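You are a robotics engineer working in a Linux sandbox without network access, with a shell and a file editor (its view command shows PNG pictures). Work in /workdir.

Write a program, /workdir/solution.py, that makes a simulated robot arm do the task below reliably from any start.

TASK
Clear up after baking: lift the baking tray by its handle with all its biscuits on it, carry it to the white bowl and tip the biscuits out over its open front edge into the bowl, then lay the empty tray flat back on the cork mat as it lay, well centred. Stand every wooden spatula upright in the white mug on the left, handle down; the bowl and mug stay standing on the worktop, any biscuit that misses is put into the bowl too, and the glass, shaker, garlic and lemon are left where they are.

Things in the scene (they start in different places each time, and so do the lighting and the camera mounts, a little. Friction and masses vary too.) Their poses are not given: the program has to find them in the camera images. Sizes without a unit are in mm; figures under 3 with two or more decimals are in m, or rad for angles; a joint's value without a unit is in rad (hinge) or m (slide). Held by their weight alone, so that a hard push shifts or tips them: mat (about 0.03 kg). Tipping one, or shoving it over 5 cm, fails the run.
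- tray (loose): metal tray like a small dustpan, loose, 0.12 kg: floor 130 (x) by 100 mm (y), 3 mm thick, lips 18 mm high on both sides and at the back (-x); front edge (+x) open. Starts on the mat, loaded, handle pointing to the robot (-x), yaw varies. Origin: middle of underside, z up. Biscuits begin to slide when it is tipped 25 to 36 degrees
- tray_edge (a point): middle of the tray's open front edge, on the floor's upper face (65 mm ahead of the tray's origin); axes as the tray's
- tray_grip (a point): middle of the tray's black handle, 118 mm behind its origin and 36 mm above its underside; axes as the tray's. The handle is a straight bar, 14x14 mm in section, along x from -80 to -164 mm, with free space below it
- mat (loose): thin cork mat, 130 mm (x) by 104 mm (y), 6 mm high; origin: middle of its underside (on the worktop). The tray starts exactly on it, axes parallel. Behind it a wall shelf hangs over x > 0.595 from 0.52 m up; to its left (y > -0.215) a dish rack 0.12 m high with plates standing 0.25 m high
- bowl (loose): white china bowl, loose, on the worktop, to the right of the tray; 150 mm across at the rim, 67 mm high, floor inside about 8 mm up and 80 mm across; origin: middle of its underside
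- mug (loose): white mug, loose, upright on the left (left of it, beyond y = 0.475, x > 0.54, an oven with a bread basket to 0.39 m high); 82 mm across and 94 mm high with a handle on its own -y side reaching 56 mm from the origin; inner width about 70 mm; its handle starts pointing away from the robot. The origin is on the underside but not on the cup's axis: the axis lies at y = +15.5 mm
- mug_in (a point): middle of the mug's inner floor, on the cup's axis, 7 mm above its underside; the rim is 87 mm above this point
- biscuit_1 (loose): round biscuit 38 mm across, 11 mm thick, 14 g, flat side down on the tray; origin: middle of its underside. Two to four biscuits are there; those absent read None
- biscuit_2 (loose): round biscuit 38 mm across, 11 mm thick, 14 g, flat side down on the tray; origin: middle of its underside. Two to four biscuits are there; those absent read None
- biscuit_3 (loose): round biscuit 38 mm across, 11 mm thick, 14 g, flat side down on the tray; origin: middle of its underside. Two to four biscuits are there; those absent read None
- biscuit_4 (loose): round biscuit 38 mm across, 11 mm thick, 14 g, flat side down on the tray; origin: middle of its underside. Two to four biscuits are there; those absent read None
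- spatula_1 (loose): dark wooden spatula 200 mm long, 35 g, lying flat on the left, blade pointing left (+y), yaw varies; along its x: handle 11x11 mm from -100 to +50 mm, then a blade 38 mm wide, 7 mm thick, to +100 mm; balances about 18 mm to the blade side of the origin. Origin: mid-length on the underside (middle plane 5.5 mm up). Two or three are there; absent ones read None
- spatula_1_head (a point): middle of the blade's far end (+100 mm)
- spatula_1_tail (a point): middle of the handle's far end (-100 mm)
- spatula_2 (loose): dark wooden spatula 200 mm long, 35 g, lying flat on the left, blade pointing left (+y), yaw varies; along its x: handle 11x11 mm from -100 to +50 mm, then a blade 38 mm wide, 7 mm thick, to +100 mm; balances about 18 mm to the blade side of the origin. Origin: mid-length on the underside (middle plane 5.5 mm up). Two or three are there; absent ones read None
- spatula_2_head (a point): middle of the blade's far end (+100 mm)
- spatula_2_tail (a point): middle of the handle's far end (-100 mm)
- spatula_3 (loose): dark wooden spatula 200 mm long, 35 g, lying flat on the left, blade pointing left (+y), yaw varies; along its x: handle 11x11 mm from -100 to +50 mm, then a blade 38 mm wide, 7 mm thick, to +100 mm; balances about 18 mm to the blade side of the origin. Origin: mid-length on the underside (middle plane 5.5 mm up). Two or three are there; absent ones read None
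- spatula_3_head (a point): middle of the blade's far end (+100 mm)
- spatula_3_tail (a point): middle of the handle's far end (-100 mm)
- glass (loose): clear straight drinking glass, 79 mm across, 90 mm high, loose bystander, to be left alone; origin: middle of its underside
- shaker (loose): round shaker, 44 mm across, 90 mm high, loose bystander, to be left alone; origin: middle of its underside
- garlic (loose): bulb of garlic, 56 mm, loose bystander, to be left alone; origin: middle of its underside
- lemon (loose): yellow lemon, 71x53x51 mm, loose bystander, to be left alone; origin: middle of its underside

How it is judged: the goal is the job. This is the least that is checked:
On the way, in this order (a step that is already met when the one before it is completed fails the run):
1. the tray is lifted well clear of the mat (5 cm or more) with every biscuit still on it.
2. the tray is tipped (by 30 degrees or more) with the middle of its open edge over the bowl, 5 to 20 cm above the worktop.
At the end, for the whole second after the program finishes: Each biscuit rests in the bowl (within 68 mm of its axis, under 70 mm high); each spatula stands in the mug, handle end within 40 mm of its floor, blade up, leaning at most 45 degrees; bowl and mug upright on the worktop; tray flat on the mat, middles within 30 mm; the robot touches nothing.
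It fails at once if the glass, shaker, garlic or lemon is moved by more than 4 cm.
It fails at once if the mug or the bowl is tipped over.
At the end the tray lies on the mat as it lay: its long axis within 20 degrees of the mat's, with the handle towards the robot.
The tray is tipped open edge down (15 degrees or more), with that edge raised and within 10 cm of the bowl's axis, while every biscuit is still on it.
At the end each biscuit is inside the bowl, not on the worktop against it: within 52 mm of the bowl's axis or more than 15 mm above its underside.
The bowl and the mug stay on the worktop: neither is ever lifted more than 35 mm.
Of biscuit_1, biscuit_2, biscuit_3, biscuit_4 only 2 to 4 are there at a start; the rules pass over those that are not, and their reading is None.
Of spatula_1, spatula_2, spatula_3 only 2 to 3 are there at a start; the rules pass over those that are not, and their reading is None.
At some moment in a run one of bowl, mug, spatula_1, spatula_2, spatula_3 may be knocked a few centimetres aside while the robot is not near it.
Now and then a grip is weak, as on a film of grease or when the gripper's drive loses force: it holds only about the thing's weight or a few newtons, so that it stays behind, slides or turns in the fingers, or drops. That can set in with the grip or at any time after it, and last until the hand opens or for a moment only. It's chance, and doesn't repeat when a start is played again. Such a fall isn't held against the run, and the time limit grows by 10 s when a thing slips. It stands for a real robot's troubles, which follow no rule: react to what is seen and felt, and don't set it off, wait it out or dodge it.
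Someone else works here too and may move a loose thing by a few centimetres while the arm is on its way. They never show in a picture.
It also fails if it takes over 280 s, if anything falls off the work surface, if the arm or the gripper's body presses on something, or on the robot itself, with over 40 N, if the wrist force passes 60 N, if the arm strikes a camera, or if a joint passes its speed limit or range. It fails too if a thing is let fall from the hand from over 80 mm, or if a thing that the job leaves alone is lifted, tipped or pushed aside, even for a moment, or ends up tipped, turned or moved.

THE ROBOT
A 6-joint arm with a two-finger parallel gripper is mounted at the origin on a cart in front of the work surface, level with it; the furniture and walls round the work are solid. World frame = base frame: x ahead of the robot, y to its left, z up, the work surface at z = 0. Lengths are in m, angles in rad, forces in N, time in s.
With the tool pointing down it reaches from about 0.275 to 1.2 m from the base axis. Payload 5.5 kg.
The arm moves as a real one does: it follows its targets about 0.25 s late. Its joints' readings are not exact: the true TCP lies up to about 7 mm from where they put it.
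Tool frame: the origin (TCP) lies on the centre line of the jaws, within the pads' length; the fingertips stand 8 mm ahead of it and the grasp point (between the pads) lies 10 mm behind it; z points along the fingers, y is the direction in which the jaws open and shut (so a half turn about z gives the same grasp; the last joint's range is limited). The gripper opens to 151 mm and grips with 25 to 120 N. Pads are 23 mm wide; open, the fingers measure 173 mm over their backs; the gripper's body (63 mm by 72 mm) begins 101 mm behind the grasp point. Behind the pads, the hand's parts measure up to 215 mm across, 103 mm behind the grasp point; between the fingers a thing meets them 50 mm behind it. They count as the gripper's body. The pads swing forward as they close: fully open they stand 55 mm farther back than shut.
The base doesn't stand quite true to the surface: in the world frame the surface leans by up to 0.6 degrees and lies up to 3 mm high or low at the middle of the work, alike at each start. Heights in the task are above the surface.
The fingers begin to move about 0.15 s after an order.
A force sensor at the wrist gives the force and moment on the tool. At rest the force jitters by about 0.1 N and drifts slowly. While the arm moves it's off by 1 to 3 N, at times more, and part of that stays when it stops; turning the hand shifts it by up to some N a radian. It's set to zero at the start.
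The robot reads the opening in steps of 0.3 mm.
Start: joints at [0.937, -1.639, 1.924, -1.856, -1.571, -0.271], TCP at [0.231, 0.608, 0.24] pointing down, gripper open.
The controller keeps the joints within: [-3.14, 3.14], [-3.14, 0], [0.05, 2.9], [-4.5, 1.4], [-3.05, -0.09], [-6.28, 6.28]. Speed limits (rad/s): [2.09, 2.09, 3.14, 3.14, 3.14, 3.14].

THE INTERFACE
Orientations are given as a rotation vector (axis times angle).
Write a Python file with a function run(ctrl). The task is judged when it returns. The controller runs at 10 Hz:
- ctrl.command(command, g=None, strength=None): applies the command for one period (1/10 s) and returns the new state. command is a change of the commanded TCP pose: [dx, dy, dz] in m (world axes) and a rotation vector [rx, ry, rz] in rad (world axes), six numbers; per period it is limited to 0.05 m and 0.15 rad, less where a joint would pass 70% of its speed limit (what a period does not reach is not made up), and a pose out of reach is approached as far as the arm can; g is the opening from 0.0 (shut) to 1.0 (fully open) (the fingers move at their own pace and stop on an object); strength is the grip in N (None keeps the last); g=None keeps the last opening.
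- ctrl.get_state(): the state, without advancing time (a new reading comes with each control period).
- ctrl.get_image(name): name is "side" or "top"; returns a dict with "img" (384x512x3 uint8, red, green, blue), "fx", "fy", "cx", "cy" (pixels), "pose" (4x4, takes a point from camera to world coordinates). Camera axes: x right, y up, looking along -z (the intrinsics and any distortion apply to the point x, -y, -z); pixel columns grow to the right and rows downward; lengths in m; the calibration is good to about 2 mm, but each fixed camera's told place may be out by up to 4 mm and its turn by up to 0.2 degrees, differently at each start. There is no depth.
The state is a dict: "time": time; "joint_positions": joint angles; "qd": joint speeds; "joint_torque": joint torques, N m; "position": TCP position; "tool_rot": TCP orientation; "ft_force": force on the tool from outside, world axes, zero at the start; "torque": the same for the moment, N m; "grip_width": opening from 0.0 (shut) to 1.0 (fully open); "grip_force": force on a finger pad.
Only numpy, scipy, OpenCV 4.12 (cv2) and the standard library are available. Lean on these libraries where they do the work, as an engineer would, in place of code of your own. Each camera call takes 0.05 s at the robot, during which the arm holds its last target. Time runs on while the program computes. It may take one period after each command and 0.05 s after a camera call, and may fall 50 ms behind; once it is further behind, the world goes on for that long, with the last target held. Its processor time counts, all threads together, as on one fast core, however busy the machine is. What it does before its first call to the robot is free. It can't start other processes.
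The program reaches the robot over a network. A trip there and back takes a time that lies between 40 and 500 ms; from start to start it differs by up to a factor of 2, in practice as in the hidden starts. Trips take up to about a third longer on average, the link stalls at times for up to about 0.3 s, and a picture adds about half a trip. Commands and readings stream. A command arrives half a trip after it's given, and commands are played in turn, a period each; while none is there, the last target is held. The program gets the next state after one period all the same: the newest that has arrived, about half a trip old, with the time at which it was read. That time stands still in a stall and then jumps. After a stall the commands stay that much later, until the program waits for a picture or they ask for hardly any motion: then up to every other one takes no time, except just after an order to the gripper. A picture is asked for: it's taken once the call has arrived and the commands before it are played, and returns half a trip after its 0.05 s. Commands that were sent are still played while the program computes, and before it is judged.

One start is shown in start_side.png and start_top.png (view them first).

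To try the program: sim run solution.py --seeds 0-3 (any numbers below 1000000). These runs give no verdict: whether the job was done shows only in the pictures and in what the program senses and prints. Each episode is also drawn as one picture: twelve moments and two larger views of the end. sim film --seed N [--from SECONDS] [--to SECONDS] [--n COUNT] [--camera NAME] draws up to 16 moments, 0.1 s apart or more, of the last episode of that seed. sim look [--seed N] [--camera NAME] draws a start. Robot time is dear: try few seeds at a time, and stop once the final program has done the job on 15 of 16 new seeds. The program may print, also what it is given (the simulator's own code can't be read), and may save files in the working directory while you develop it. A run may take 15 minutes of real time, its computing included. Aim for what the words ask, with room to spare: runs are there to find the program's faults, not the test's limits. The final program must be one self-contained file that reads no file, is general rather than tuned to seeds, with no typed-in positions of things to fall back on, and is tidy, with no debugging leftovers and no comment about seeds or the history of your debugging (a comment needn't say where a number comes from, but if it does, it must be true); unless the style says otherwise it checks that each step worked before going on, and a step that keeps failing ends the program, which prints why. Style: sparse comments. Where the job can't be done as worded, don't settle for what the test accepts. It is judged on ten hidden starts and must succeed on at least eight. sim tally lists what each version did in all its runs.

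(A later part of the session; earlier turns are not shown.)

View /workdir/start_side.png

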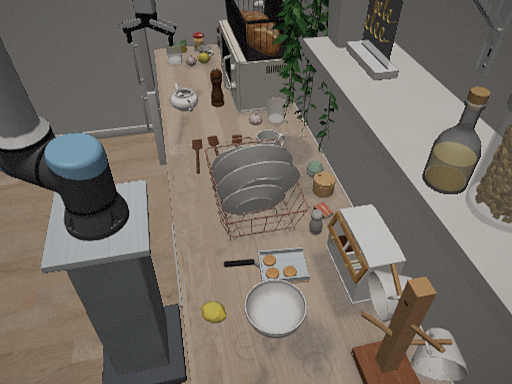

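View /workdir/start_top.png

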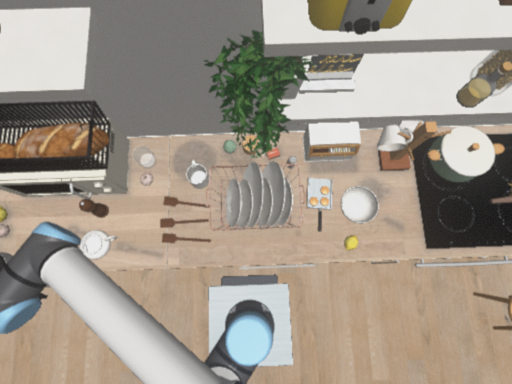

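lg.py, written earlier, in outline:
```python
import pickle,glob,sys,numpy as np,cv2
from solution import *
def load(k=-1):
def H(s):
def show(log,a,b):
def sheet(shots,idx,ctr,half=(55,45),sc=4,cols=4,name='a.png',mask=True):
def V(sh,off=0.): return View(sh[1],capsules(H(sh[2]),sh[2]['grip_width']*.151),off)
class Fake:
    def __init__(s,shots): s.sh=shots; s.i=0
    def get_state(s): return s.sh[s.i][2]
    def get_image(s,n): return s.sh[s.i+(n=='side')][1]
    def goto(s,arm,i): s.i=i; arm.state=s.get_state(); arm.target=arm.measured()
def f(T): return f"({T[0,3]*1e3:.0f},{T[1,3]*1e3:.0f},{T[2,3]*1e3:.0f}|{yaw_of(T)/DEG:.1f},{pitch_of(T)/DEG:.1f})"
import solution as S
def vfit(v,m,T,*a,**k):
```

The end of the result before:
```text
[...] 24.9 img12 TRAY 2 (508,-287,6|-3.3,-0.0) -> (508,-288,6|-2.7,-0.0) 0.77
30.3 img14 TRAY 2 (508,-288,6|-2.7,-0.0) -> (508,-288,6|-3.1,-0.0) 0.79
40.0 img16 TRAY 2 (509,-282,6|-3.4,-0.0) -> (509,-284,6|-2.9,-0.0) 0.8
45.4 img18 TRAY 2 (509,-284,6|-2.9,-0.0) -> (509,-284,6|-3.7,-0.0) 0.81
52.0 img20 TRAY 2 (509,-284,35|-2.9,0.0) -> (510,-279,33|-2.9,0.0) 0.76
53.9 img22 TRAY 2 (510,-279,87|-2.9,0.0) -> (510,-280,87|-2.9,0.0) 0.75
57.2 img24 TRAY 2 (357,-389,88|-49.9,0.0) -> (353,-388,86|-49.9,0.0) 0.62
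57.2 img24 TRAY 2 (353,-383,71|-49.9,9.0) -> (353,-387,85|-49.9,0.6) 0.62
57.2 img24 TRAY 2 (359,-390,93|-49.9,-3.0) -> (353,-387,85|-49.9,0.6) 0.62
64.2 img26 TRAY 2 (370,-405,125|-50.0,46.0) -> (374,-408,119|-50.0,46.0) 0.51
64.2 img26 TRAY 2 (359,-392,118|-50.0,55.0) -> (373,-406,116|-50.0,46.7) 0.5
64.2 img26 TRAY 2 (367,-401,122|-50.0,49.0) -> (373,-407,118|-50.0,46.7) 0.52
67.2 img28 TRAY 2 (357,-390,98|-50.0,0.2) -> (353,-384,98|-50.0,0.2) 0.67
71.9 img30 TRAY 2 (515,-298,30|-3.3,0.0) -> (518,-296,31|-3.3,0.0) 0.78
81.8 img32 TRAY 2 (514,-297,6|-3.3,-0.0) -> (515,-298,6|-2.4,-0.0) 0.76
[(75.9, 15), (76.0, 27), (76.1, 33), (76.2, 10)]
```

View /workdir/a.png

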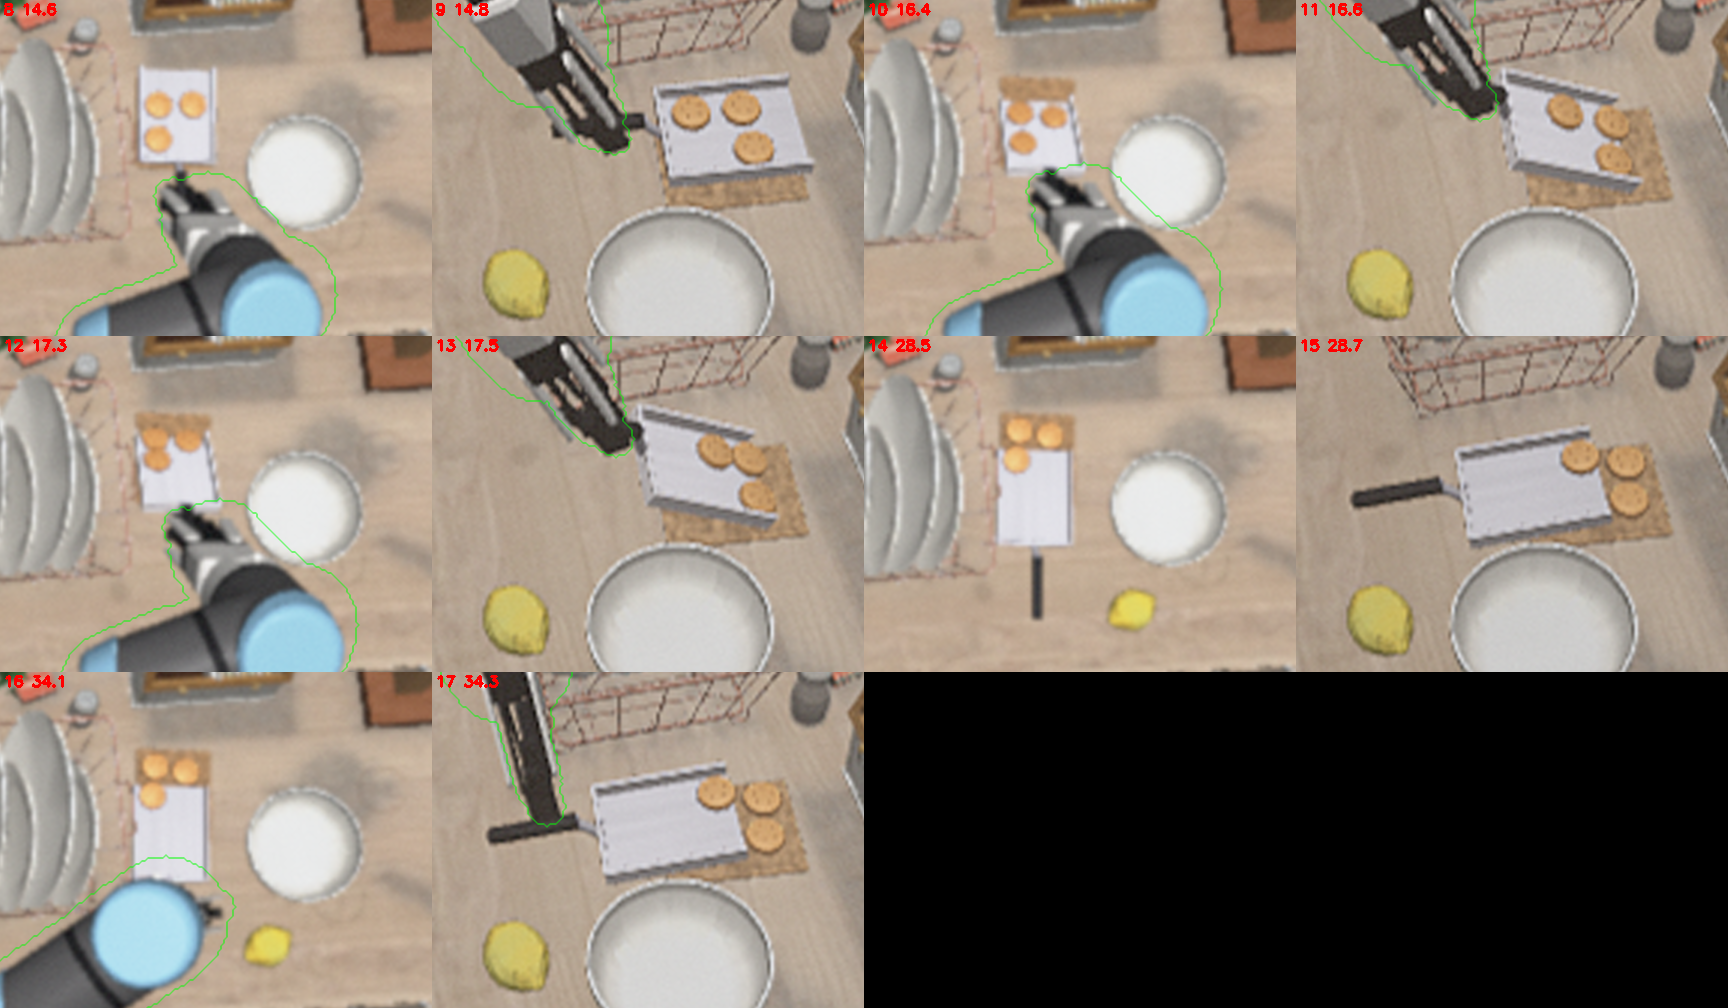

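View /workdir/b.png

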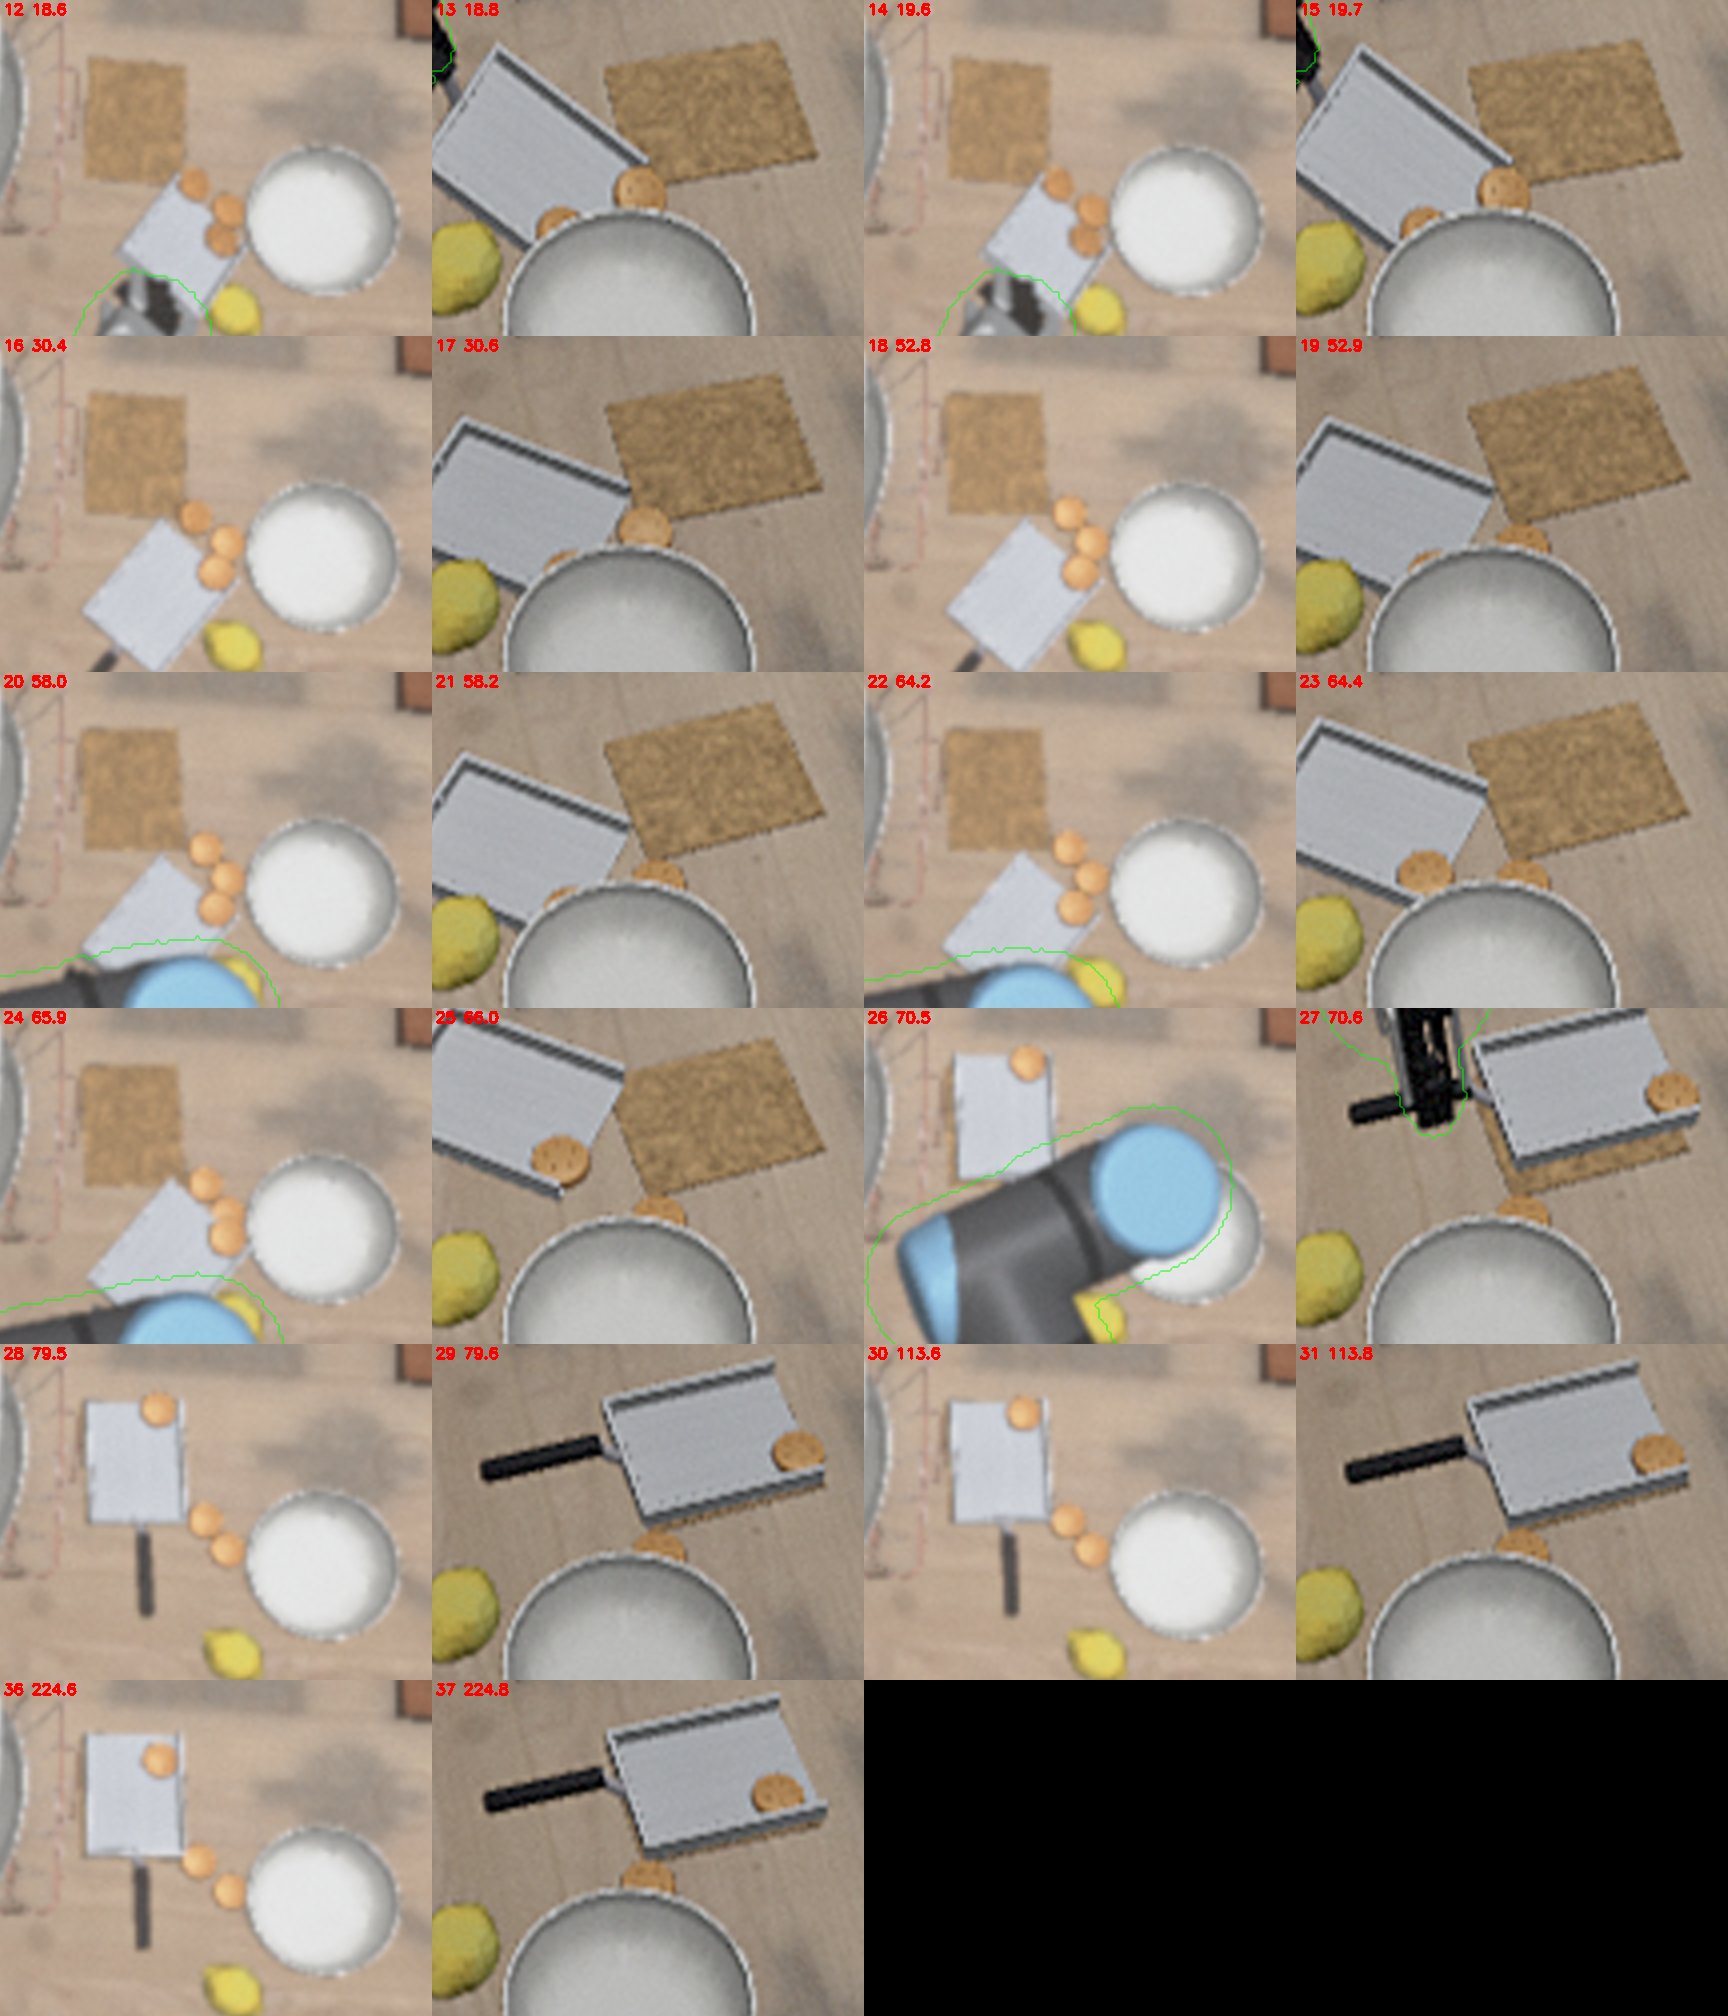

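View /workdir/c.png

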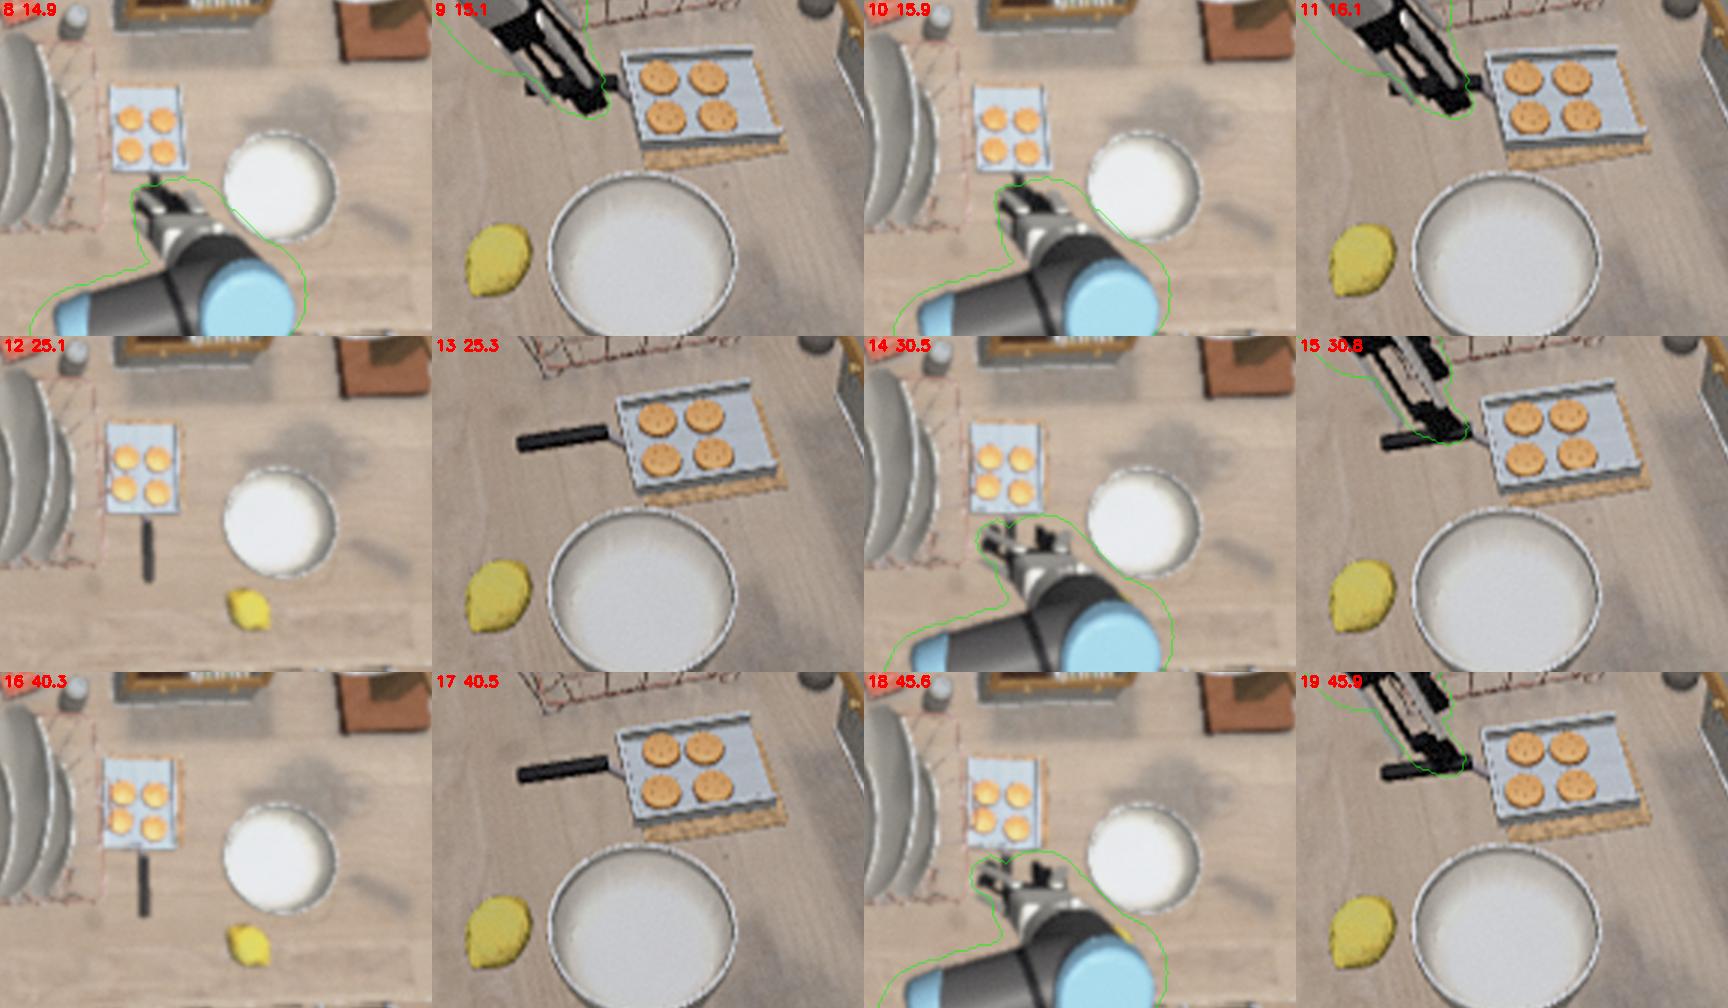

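```bash
cd /workdir; python3 -c "
from lg import *
n='data/run_1799222413672.pkl';log,sh=load(n)
for d,g,s in log:
    if g==0 and s['time']>30: T=H(s);print(round(s['time'],1),f(T))
show(log,91.5,96);print()
show(log,44.5,46)
n='data/run_1799222137147.pkl';log,sh=load(n);show(log,34.6,35.8);print();show(log,74.8,76.3)
import glob
for n in sorted(glob.glob('data/fit_*')):
    r=[x for x in pickle.load(open(n,'rb')) if x[2] in('TRAY',) and 11<x[0]<16 and x[6]>.65][:1]+[x for x in pickle.load(open(n,'rb')) if x[2]=='SPATULA' and x[3]==2]
    print([(x[5]-x[4])[:3,3]*1e3 for x in r])
"; sim film --seed 6 --from 89 --to 97 --n 8 --camera top
```

```text
45.2 (440,-366,27|-45.0,-30.0)
61.9 (269,-267,32|-38.2,-5.0)
95.7 (447,-377,17|60.0,0.0)
129.7 (447,-375,18|60.0,0.0)
164.0 (447,-374,18|45.0,0.0)
177.8 (412,-401,23|75.0,30.0)
201.9 (442,-374,17|45.0,0.0)
216.6 (410,-408,22|75.0,30.0)
240.2 (439,-371,18|45.0,0.0)
91.59 [ 447.1 -376.7   15.6] [ 447.1 -376.7   16.8] [-0.   0.1  0.2] [-3.9  0.7 -0.5] 60.1 0 
91.71 [ 447.1 -376.7   15.3] [ 447.1 -376.7   16.5] [ 0.2  0.2 -0. ] [-3.7 -0.5  0.3] 60.1 0 
91.81 [ 447.1 -376.7   14.9] [ 447.1 -376.7   16.1] [-0.3 -0.1  0.2] [-4.   0.2  0.2] 60.1 0 
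91.88 [ 447.1 -376.7   14.6] [ 447.1 -376.7   15.9] [-0.1 -0.4 -0.1] [-4.5 -0.2 -0.2] 60.1 0 
92.01 [ 447.1 -376.7   14.2] [ 447.1 -376.7   15.4] [ 0.2 -0.2  0.1] [-3.9 -0.7 -0.2] 60.1 0 
92.11 [ 447.1 -376.7   13.9] [ 447.1 -376.7   15.1] [ 0.   0.2 -0.1] [-3.2  0.5  0.2] 60.1 0 
92.21 [ 447.1 -376.7   13.5] [ 447.1 -376.7   14.7] [0.1 0.1 0.2] [-4.   0.3 -0.3] 60.1 0 
92.30 [ 447.1 -376.7   13.2] [ 447.1 -376.7   14.4] [-0.3  0.   0.4] [-4.3 -0.1  0.1] 60.1 0 
92.39 [ 447.1 -376.7   12.8] [ 447.1 -376.7   14.1] [-0.2  0.2 -0. ] [-3.3  0.1  0.1] 60.1 0 
92.51 [ 447.1 -376.7   12.5] [ 447.1 -376.7   13.7] [-0.2  0.2  0.3] [-4.1  0.2 -0.6] 60.1 0 
92.61 [ 447.1 -376.7   12.1] [ 447.1 -376.7   13.3] [-0.3  0.4  0.1] [-2.6  0.6 -0.1] 60.1 0 
92.71 [ 447.1 -376.7   11.8] [ 447.1 -376.7   13. ] [-0.   0.5  0.1] [-2.6 -0.1  0.3] 60.1 0 
92.80 [ 447.1 -376.7   11.4] [ 447.1 -376.7   12.7] [-0.   0.4  0.2] [-3.2  0.2 -0.9] 60.1 0 
92.87 [ 447.1 -376.7   11.1] [ 447.1 -376.7   12.4] [0.  0.2 0.1] [-3.3  0.4  1.1] 60.1 0 
93.01 [ 447.1 -376.7   10.7] [ 447.1 -376.7   11.9] [0.  0.1 0.3] [-4.1  0.1 -0.5] 60.1 0 
93.10 [ 447.1 -376.7   10.4] [ 447.1 -376.7   11.6] [0.1 0.4 0.2] [-2.9  0.8  0.5] 60.1 0 
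93.20 [ 447.1 -376.7   10. ] [ 447.1 -376.7   11.3] [-0.3  0.4  0.1] [-3.5  0.3 -0.4] 60.1 0 
93.20 [ 447.1 -376.7    9.7] [ 447.1 -376.7   11.3] [-0.3  0.4  0.1] [-3.5  0.3 -0.4] 60.1 0 
93.20 [ 447.1 -376.7    9.7] [ 447.1 -376.7   11.3] [-0.3  0.4  0.1] [-3.5  0.3 -0.4] 60.1 0 
93.50 [ 447.1 -376.7    9.7] [ 447.1 -376.7   10.3] [-0.2  0.5  0.3] [-3.6  0.9 -0.8] 60.1 0 
93.61 [ 447.1 -376.7    9.3] [ 447.1 -376.7   10.1] [-0.4  0.4 -0. ] [-2.6  0.4 -0.8] 60.1 0 
93.71 [ 447.1 -376.7    9. ] [ 447.1 -376.7    9.9] [-0.4  0.3  0.3] [-2.6  0.6 -0.3] 60.1 0 
93.81 [ 447.1 -376.7    8.6] [ 447.1 -376.7    9.8] [-0.   0.4  0.4] [-3.8  0.1 -0.4] 60.1 0 
93.91 [ 447.1 -376.7    8.3] [ 447.1 -376.7    9.5] [-0.1  0.3  0.3] [-3.7  0.1 -0.4] 60.1 0 
94.00 [ 447.1 -376.7    7.9] [ 447.1 -376.7    9.2] [-0.4  0.2  0.6] [-4.1 -0.1 -0.2] 60.1 0 
94.11 [ 447.1 -376.7    7.6] [ 447.1 -376.7    8.9] [-0.3  0.2  0.5] [-4.4  1.  -1.3] 60.1 0 
94.21 [ 447.1 -376.7    7.2] [ 447.1 -376.7    8.6] [-0.6  0.5  2. ] [ 5.1  2.1 -1.1] 60.1 1 
94.31 [ 447.1 -376.7    6.9] [ 447.2 -376.8    8.4] [-3.4  4.4 10.6] [142.2  86.5   4.3] 60.1 5 
94.39 [ 447.1 -376.7   11.6] [ 447.3 -376.9    8.3] [-5.5  7.7 17.9] [250.7 154.3   9.4] 60.1 9 
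94.51 [ 447.1 -376.7   11.6] [ 447.3 -377.     8.2] [-8.4 11.6 27.3] [397.3 247.8  17. ] 60.1 14 
94.61 [ 447.1 -376.7   11.6] [ 447.2 -376.8    8.5] [-1.9  1.7  3.4] [48.3 53.7 -0. ] 60.1 2 
94.69 [ 447.1 -376.7    8.9] [ 447.1 -376.7    9.3] [-0.2 -0.1  0.6] [-3.2 -0.1 -0.5] 60.1 0 
94.80 [ 447.1 -376.7   10.6] [ 447.1 -376.7   10.4] [-0.3 -0.1  0. ] [-2.8  0.8 -1.1] 60.1 0 
94.91 [ 447.1 -376.7   12.4] [ 447.1 -376.8   10.6] [-0.1 -0.1  0.1] [-4.6  0.4 -0.8] 60.1 0 
95.01 [ 447.1 -376.7   14.1] [ 447.1 -376.7   10.2] [-0.3 -0.2 -0.3] [-3.4  0.1 -0.5] 60.1 0 
95.11 [ 447.1 -376.7   15.9] [ 447.1 -376.6   10.6] [-0.2 -0.2  0. ] [-3.2  1.1 -1.2] 60.1 0 
95.20 [ 447.1 -376.7   17.6] [ 447.1 -376.7   11.5] [-0.3  0.4 -0. ] [-2.8  0.7  0.5] 60.1 0 
95.31 [ 447.1 -376.7   17.6] [ 447.1 -376.7   13. ] [-0.3  0.7 -0. ] [-4.2 -0.3  0.2] 60.1 0 
95.40 [ 447.1 -376.7   17.6] [ 447.1 -376.7   14.4] [0.1 0.4 0.2] [-2.4  0.1 -0.1] 60.1 0 
95.51 [ 447.1 -376.7   17.6] [ 447.1 -376.7   16. ] [-0.1 -0.3 -0. ] [-3.7  0.  -0.6] 60.1 0 
95.61 [ 447.1 -376.7   17.6] [ 447.1 -376.7   16.8] [-0.1  0.5 -0. ] [-2.5  0.5  0.2] 60.1 0 
95.71 [ 447.1 -376.7   17.6] [ 447.1 -376.7   17.2] [-0.3  0.3 -0. ] [-2.2  1.2 -1.3] 60.1 0 0.0
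95.81 [ 447.1 -376.7   17.6] [ 447.1 -376.7   17.4] [-0.3  0.1 -0.1] [-2.1  0.3 -0.8] 60.1 0 
95.91 [ 447.1 -376.7   17.6] [ 447.1 -376.7   17.5] [-0.3 -0.2 -0.1] [-4.3  0.7 -1.1] 59.5 0 

44.51 [ 439.9 -366.    24.1] [ 439.8 -365.9   20.9] [-0.1 -0.2 -0.4] [110.2 114.   -0.6] 60.1 0 
44.62 [ 439.9 -366.    25.7] [ 439.8 -365.9   21.5] [ 0.2 -0.3  0.1] [108.4 112.6  -0.2] 60.1 0 
44.71 [ 439.9 -366.    27.2] [ 439.8 -365.9   22.5] [ 0.  -0.5  0. ] [109.1 113.7  -0.2] 60.1 0 
44.82 [ 439.9 -366.    27.2] [ 439.9 -365.9   23.9] [ 0.4 -0.5  0. ] [108.1 114.2  -0.6] 60.1 0 
44.92 [ 439.9 -366.    27.2] [ 439.9 -366.    25.2] [-0.2 -0.5 -0.3] [107.2 112.5   0.8] 60.1 0 
45.01 [ 439.9 -366.    27.2] [ 439.9 -366.    26.2] [-0.1 -0.4  0.3] [107.  111.9   0.6] 60.1 0 
45.11 [ 439.9 -366.    27.2] [ 439.9 -366.    26.7] [ 0.2 -0.6  0.3] [107.6 112.7   0.8] 60.1 0 
45.22 [ 439.9 -366.    27.2] [ 439.9 -366.    27. ] [ 0.3 -0.4  0.2] [108.9 112.7  -0. ] 60.1 0 0.0
45.31 [ 439.9 -366.    27.2] [ 439.8 -366.    27.1] [ 0.3 -0.3  0.3] [107.6 112.7   0.7] 60.1 0 
45.42 [ 439.9 -366.    27.2] [ 439.9 -365.9   27.2] [ 0.4 -0.5  0. ] [107.5 111.8  -0.1] 52.2 0 
45.52 [ 439.9 -366.    27.2] [ 439.8 -365.9   27.2] [ 0.2 -0.4  0.3] [104.8 117.5  -3.1] 36.3 0 
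45.61 [ 439.9 -366.    27.2] [ 440.  -366.1   27.4] [-1.   4.8 14.2] [68.  -6.7 36.6] 21.8 12 
45.72 [ 439.9 -366.    27.2] [ 441.  -367.8   29.4] [-3.2 -0.7 12.9] [10.8 20.8 -3.9] 5.0 6 
45.82 [ 439.9 -366.    27.2] [ 439.9 -366.1   27.4] [-0.5 -0.4 -0. ] [112.7 117.1   0.7] 0.0 0 
45.92 [ 439.9 -366.    27.2] [ 439.8 -366.    27.2] [-0.  -0.7 -0.1] [107.2 114.    0.5] 0.0 0 0.3973509933774834
34.62 [ 402.2 -283.5   32.9] [ 402.2 -283.5   33.7] [ 0.5 -0.2  0. ] [  1.5 128.3  -2.5] 50.0 0 
34.72 [ 402.2 -283.5   32.9] [ 402.2 -283.5   33.3] [ 0.1 -0.1  0.1] [  2.5 128.9  -1.5] 50.0 0 0.0
34.80 [ 402.2 -283.5   32.9] [ 402.2 -283.5   33.1] [ 0.5 -0.3  0. ] [  1.7 128.6  -1.8] 50.0 0 
34.92 [ 402.2 -283.5   32.9] [ 402.2 -283.5   33. ] [ 0.3 -0.2 -0.1] [  1.4 128.4  -2.3] 46.1 0 
35.02 [ 402.2 -283.5   32.9] [ 402.2 -283.5   32.9] [ 0.3 -0.1 -0. ] [  0.9 128.6  -1.6] 30.5 0 
35.12 [ 402.2 -283.5   32.9] [ 402.2 -283.5   32.9] [-0.9  1.2  2.6] [ 37.1 133.5   3.9] 14.2 5 
35.21 [ 402.2 -283.5   32.9] [ 402.3 -283.8   33.2] [-3.3  1.8  7. ] [ 56.6 124.3  36.3] 10.3 90 
35.32 [ 402.2 -283.5   32.9] [ 402.3 -283.8   33.1] [-0.5 -1.   2. ] [-41.4 123.1 -26. ] 10.1 90 
35.42 [ 402.2 -283.5   32.9] [ 402.3 -283.7   33. ] [ 0.9 -0.8  0.6] [-31.6 100.  -14.3] 13.7 11 
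35.51 [ 402.2 -283.5   32.9] [ 402.3 -283.6   33. ] [ 0.7 -0.9  0.7] [-28.7 107.7 -13.4] 13.7 9 
35.62 [ 402.2 -283.5   32.9] [ 402.3 -283.6   33. ] [ 0.6 -0.9  0.5] [-32.6 108.4 -15.6] 13.7 9 
35.72 [ 402.2 -283.5   32.9] [ 402.2 -283.6   33. ] [ 0.6 -0.9  0.4] [-32.2 109.5 -14.3] 13.7 9 0.33112582781456956
35.78 [ 402.2 -283.5   32.9] [ 402.3 -283.6   33. ] [ 0.7 -1.   0.5] [-32.3 108.9 -15. ] 13.7 9 

74.85 [ 408.7 -296.9   37. ] [ 408.6 -296.7   40. ] [ 0.  -0.3 -1.2] [  5.2 160.4  -1.5] 10.1 91 
74.96 [ 408.7 -296.9   36.2] [ 408.6 -296.7   39.5] [ 0.2 -0.  -1. ] [  5.3 159.1  -1.4] 10.1 91 
75.06 [ 408.7 -296.9   35.4] [ 408.6 -296.8   38.9] [ 0.2 -0.2 -1.1] [  3.8 159.4  -2.1] 10.1 91 
75.16 [ 408.7 -296.9   34.6] [ 408.6 -296.7   38.2] [ 0.4 -0.1 -1.6] [  4.6 160.   -2.1] 10.1 91 
75.25 [ 408.7 -296.9   33.8] [ 408.6 -296.7   37.6] [ 0.3  0.1 -1.4] [  5.2 159.1  -2.3] 10.1 91 
75.36 [ 408.7 -296.9   33. ] [ 408.6 -296.7   36.7] [ 0.1  0.6 -1.5] [  6.6 160.7  -1.3] 10.1 91 
75.46 [ 408.7 -296.9   32.2] [ 408.6 -296.7   36. ] [ 0.1  0.2 -1.5] [  6.2 159.1  -2.2] 10.1 91 
75.56 [ 408.7 -296.9   31.4] [ 408.6 -296.8   35.2] [-0.4  0.5 -1. ] [ 11.1 154.5   3.1] 10.1 91 
75.66 [ 408.7 -296.9   30.6] [ 408.7 -296.8   34.5] [-0.7  0.7 -0.1] [ 13.3 145.5   5.2] 10.1 91 
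75.75 [ 408.7 -296.9   29.8] [ 408.7 -296.9   33.8] [-1.6  2.5  4.5] [ 48.6 103.6  31.1] 10.1 92 
75.86 [ 408.7 -296.9   37.5] [ 408.9 -297.3   33.3] [-6.7  3.8 13.1] [100.3 133.1  60.4] 10.1 94 
75.96 [ 408.7 -296.9   37.5] [ 408.9 -297.7   32.8] [-13.8   6.7  22.7] [196.  201.8 109.9] 10.1 96 
76.06 [ 408.7 -296.9   37.5] [ 408.9 -298.    32.3] [-16.3   6.6  27.5] [211.3 203.8 125.7] 10.1 97 
76.15 [ 408.7 -296.9   34.8] [ 409.1 -298.    32.8] [ 1.1  0.5 10.2] [  12.3 -113.2   35.2] 10.1 93 
76.26 [ 408.7 -296.9   34.8] [ 408.9 -297.2   34.3] [ 0.6 -0.8 -0.6] [ -5.5 131.9  -7.1] 10.1 91 0.2251655629139073
[array([ 1.3,  5.3, -0.2]), array([  7.3,   9.9, -12.4]), array([-1.2, -2.6,  1.6]), array([  3.4,   2.5, -12.9])]
[array([ 0.3,  4.7, -1.7]), array([ 0.5,  1. , -2.5]), array([  1.6,   3.4, -10.1])]
[array([ 1. ,  3. , -1.1]), array([-0. , -1.5,  1.8]), array([ 0.2, -2. , -2.7]), array([ 1.3,  7.9, -6.6]), array([ 0.8,  4.1, -0.8])]
[array([ 0.5,  1.4, -3.5]), array([ 3.7, -2.1, -0.2]), array([ 3.6,  0.7, -2.7]), array([ 2.7, -1.2, -4.8])]
[array([ 1.5,  4.7, -2.4])]
[array([ 1.8, -3.2, 10.5]), array([-0.5, -8.5,  9. ])]
[array([ 1.1,  3.1, -1.5])]
[array([ 0.6,  3.9, -2.9])]
[array([ 0.8,  3.2, -1.2])]
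[array([ 1.3, -3.5, 12.3]), array([-0.3, -5.5,  7.1])]
[array([ 0.2,  4.8, -3.1])]
[array([ 1.4,  4.8, -2.8])]
picture: /workdir/pics/part_0_6.png
```

```bash
cd /workdir; python3 -c "
from lg import *
n='data/run_1799222413672.pkl';log,sh=load(n)
show(log,95.9,98.2);print();show(log,177.8,178.6);print();show(log,250.5,253)
n='data/run_1799221722643.pkl';log,sh=load(n)
for d,g,s in log:
    if g==0 and s['time']>40: T=H(s);print(round(s['time'],1),f(T))
"; sim film --seed 6 --from 94.5 --to 97.5 --n 4 --camera side
```

View /workdir/pics/part_0_6.png

```text
95.91 [ 447.1 -376.7   17.6] [ 447.1 -376.7   17.5] [-0.3 -0.2 -0.1] [-4.3  0.7 -1.1] 59.5 0 
96.01 [ 447.1 -376.7   17.6] [ 447.1 -376.7   17.6] [-0.3  0.2 -0.2] [-3.4  0.6 -0.9] 44.4 0 
96.11 [ 447.1 -376.7   17.6] [ 447.2 -376.8   17.8] [-2.3  3.8  8.8] [142.8  94.9  -3.7] 33.2 24 
96.21 [ 447.1 -376.7   17.6] [ 447.2 -376.8   17.8] [-1.9  3.   7.2] [105.8  75.5  -3.3] 33.2 24 
96.31 [ 447.1 -376.7   17.6] [ 447.2 -376.8   17.9] [-1.9  3.   7.3] [104.   73.7  -3.2] 33.2 24 
96.41 [ 447.1 -376.7   20.6] [ 447.2 -376.8   17.8] [-1.9  3.   7.1] [103.7  72.9  -2.8] 33.2 24 
96.50 [ 447.1 -376.7   26.6] [ 447.2 -376.8   17.9] [-1.9  2.9  7.1] [101.1  71.9  -3.3] 33.2 24 
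96.61 [ 447.1 -376.7   35.6] [ 447.1 -376.7   18.2] [-0.5 -0.  -0.7] [-1.2  1.2 -0.2] 33.2 24 
96.70 [ 447.1 -376.7   26.6] [ 447.  -376.6   19.9] [-0.2  0.2 -0.3] [-2.2 -0.2 -0.2] 33.2 24 
96.81 [ 447.1 -376.7   17.6] [ 447.  -376.6   24.3] [-1.3 -0.1 -0.5] [-1.   2.9 -1. ] 33.2 24 
96.91 [ 447.1 -376.7   17.6] [ 447.2 -376.9   27.8] [-0.4  0.1  0.3] [-2.5  0.4 -0.6] 33.2 24 
97.01 [ 447.1 -376.7   17.6] [ 447.3 -377.    26.4] [-0.2  0.2  0.3] [-2.7 -1.7  0.3] 33.2 24 
97.11 [ 447.1 -376.7   17.6] [ 447.1 -376.8   22.7] [-0.4 -0.  -0.9] [-2.1  0.2  0.9] 33.2 24 
97.21 [ 447.1 -376.7   17.6] [ 447.  -376.7   20.2] [-0.2 -0.7 -0.4] [-3.6 -0.4  0.3] 33.2 24 
97.31 [ 447.1 -376.7   17.6] [ 447.1 -376.6   18.9] [ 0.2  0.3 -0.2] [-3.1 -0.6  0.2] 33.2 24 
97.38 [ 447.1 -376.7   17.6] [ 447.1 -376.7   18.3] [-0.   0.1 -0.4] [-3.   0.8 -0.9] 33.2 24 
97.50 [ 447.1 -376.7   17.6] [ 447.1 -376.7   17.9] [-1.2  1.8  4. ] [63.2 39.9 -1.4] 33.2 25 0.304635761589404
97.61 [ 447.1 -376.7   17.6] [ 447.1 -376.7   17.9] [-2.   3.4  7.1] [120.   83.2  -2.6] 33.2 26 
97.70 [ 447.1 -376.7   17.6] [ 447.1 -376.7   17.9] [-2.4  3.7  8.2] [139.3  97.7  -3.3] 33.2 26 
97.80 [ 447.1 -376.7   17.6] [ 447.1 -376.7   17.7] [-0.1  0.   0.1] [-2.5  0.1  0.2] 45.5 0 
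97.91 [ 447.1 -376.7   23.6] [ 447.1 -376.7   17.6] [-0.1  0.1  0. ] [-3.  -0.2 -0.1] 46.1 0 
98.01 [ 447.1 -376.7   35.6] [ 447.1 -376.7   17.6] [ 0.1  0.2 -0.1] [-4.8 -0.9 -0. ] 46.1 0 
98.05 [ 447.1 -376.7   53.6] [ 447.1 -376.7   17.8] [-0.   0.2 -0. ] [-3.2  0.1 -1. ] 46.1 0 
98.05 [ 447.1 -376.7   76.1] [ 447.1 -376.7   17.8] [-0.   0.2 -0. ] [-3.2  0.1 -1. ] 46.1 0 

177.81 [ 411.7 -401.1   23.6] [ 411.7 -401.1   23.2] [-0.5 -0.1 -0.6] [152.9 -39.   -1.6] 60.1 0 0.0
177.91 [ 411.7 -401.1   23.6] [ 411.7 -401.1   23.4] [-0.2 -0.2 -0.4] [152.7 -40.5  -0.7] 60.1 0 
178.01 [ 411.7 -401.1   23.6] [ 411.7 -401.1   23.5] [-0.1 -0.2 -0.4] [152.9 -39.3  -1.6] 60.1 0 
178.11 [ 411.7 -401.1   23.6] [ 411.7 -401.1   23.5] [-0.2 -0.1 -0.8] [153.3 -40.1  -1.1] 46.9 0 
178.21 [ 411.7 -401.1   23.6] [ 411.8 -401.2   23.7] [1.4 0.4 2.9] [100.2 -88.8  30.5] 31.0 2 
178.29 [ 411.7 -401.1   23.6] [ 412.8 -402.1   25. ] [ 0.7 16.  46.4] [-33.5 176.2 -80.1] 18.4 25 
178.39 [ 411.7 -401.1   23.6] [ 414.3 -403.5   27.1] [ 2.6 22.6 54.3] [-54.2 135.6 -64.5] 2.0 29 
178.51 [ 411.7 -401.1   23.6] [ 413.9 -403.5   27.1] [-0.2 22.9 54.6] [ -57.   240.2 -119.1] 0.3 29 0.3973509933774834

250.58 [ 409.  -407.7   22.5] [ 409.  -407.7   24.7] [ 0.1 -0.2 -0.3] [151.9 -41.6  -0.4] 60.1 0 
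250.68 [ 409.  -407.7   21.9] [ 409.  -407.7   24.1] [-0.3 -0.3  0. ] [150.  -41.8  -0.1] 60.1 0 
250.78 [ 409.  -407.7   21.3] [ 409.  -407.7   23.6] [ 0.2 -0.2 -0.1] [151.7 -41.6   0.6] 60.1 0 
250.88 [ 409.  -407.7   20.7] [ 409.  -407.7   23. ] [ 0.1 -0.1 -0.1] [151.  -40.8   0.4] 60.1 0 
250.98 [ 409.  -407.7   20.1] [ 409.  -407.7   22.4] [ 0.1 -0.2 -0.4] [151.4 -41.3  -0.7] 60.1 0 
251.08 [ 409.  -407.7   19.5] [ 409.  -407.7   21.7] [-0.1 -0.  -0.4] [150.9 -40.6  -0.8] 60.1 0 
251.17 [ 409.  -407.7   18.9] [ 409.  -407.7   21.2] [-0.2  0.  -0.1] [151.7 -39.9  -2.2] 60.1 0 
251.28 [ 409.  -407.7   18.3] [ 409.  -407.7   20.5] [ 0.1 -0.1 -0.3] [152.2 -42.   -0.5] 60.1 0 
251.38 [ 409.  -407.7   17.7] [ 409.  -407.7   20. ] [ 0.2  0.2 -0.2] [150.9 -41.2  -0.3] 60.1 0 
251.48 [ 409.  -407.7   17.1] [ 409.  -407.7   19.3] [ 0.  -0.   0.1] [152.1 -41.2  -0.8] 60.1 0 
251.58 [ 409.  -407.7   17.1] [ 409.  -407.7   18.8] [-0.  -0.  -0.2] [152.2 -40.7  -0.2] 60.1 0 
251.68 [ 409.  -407.7   17.1] [ 409.  -407.7   18.1] [ 0.1  0.2 -0.4] [152.8 -40.6  -0.5] 60.1 0 
251.78 [ 409.  -407.7   17.1] [ 409.  -407.7   17.7] [ 0.1 -0.1 -0.1] [153.7 -40.7   0. ] 60.1 0 
251.88 [ 409.  -407.7   17.1] [ 409.  -407.7   17.4] [ 0.1  0.1 -0.3] [152.4 -40.9   0.4] 60.1 0 
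251.97 [ 409.  -407.7   17.1] [ 409.  -407.7   17.3] [-0.   0.  -0.2] [151.7 -40.4   0.1] 60.1 0 
252.07 [ 409.  -407.7   16.8] [ 409.  -407.7   17.2] [ 0.1  0.2 -0.1] [152.3 -41.4   0.5] 60.1 0 
54.6 (371,-413,21|-15.0,-30.0)
picture: /workdir/pics/part_1_6.png
```

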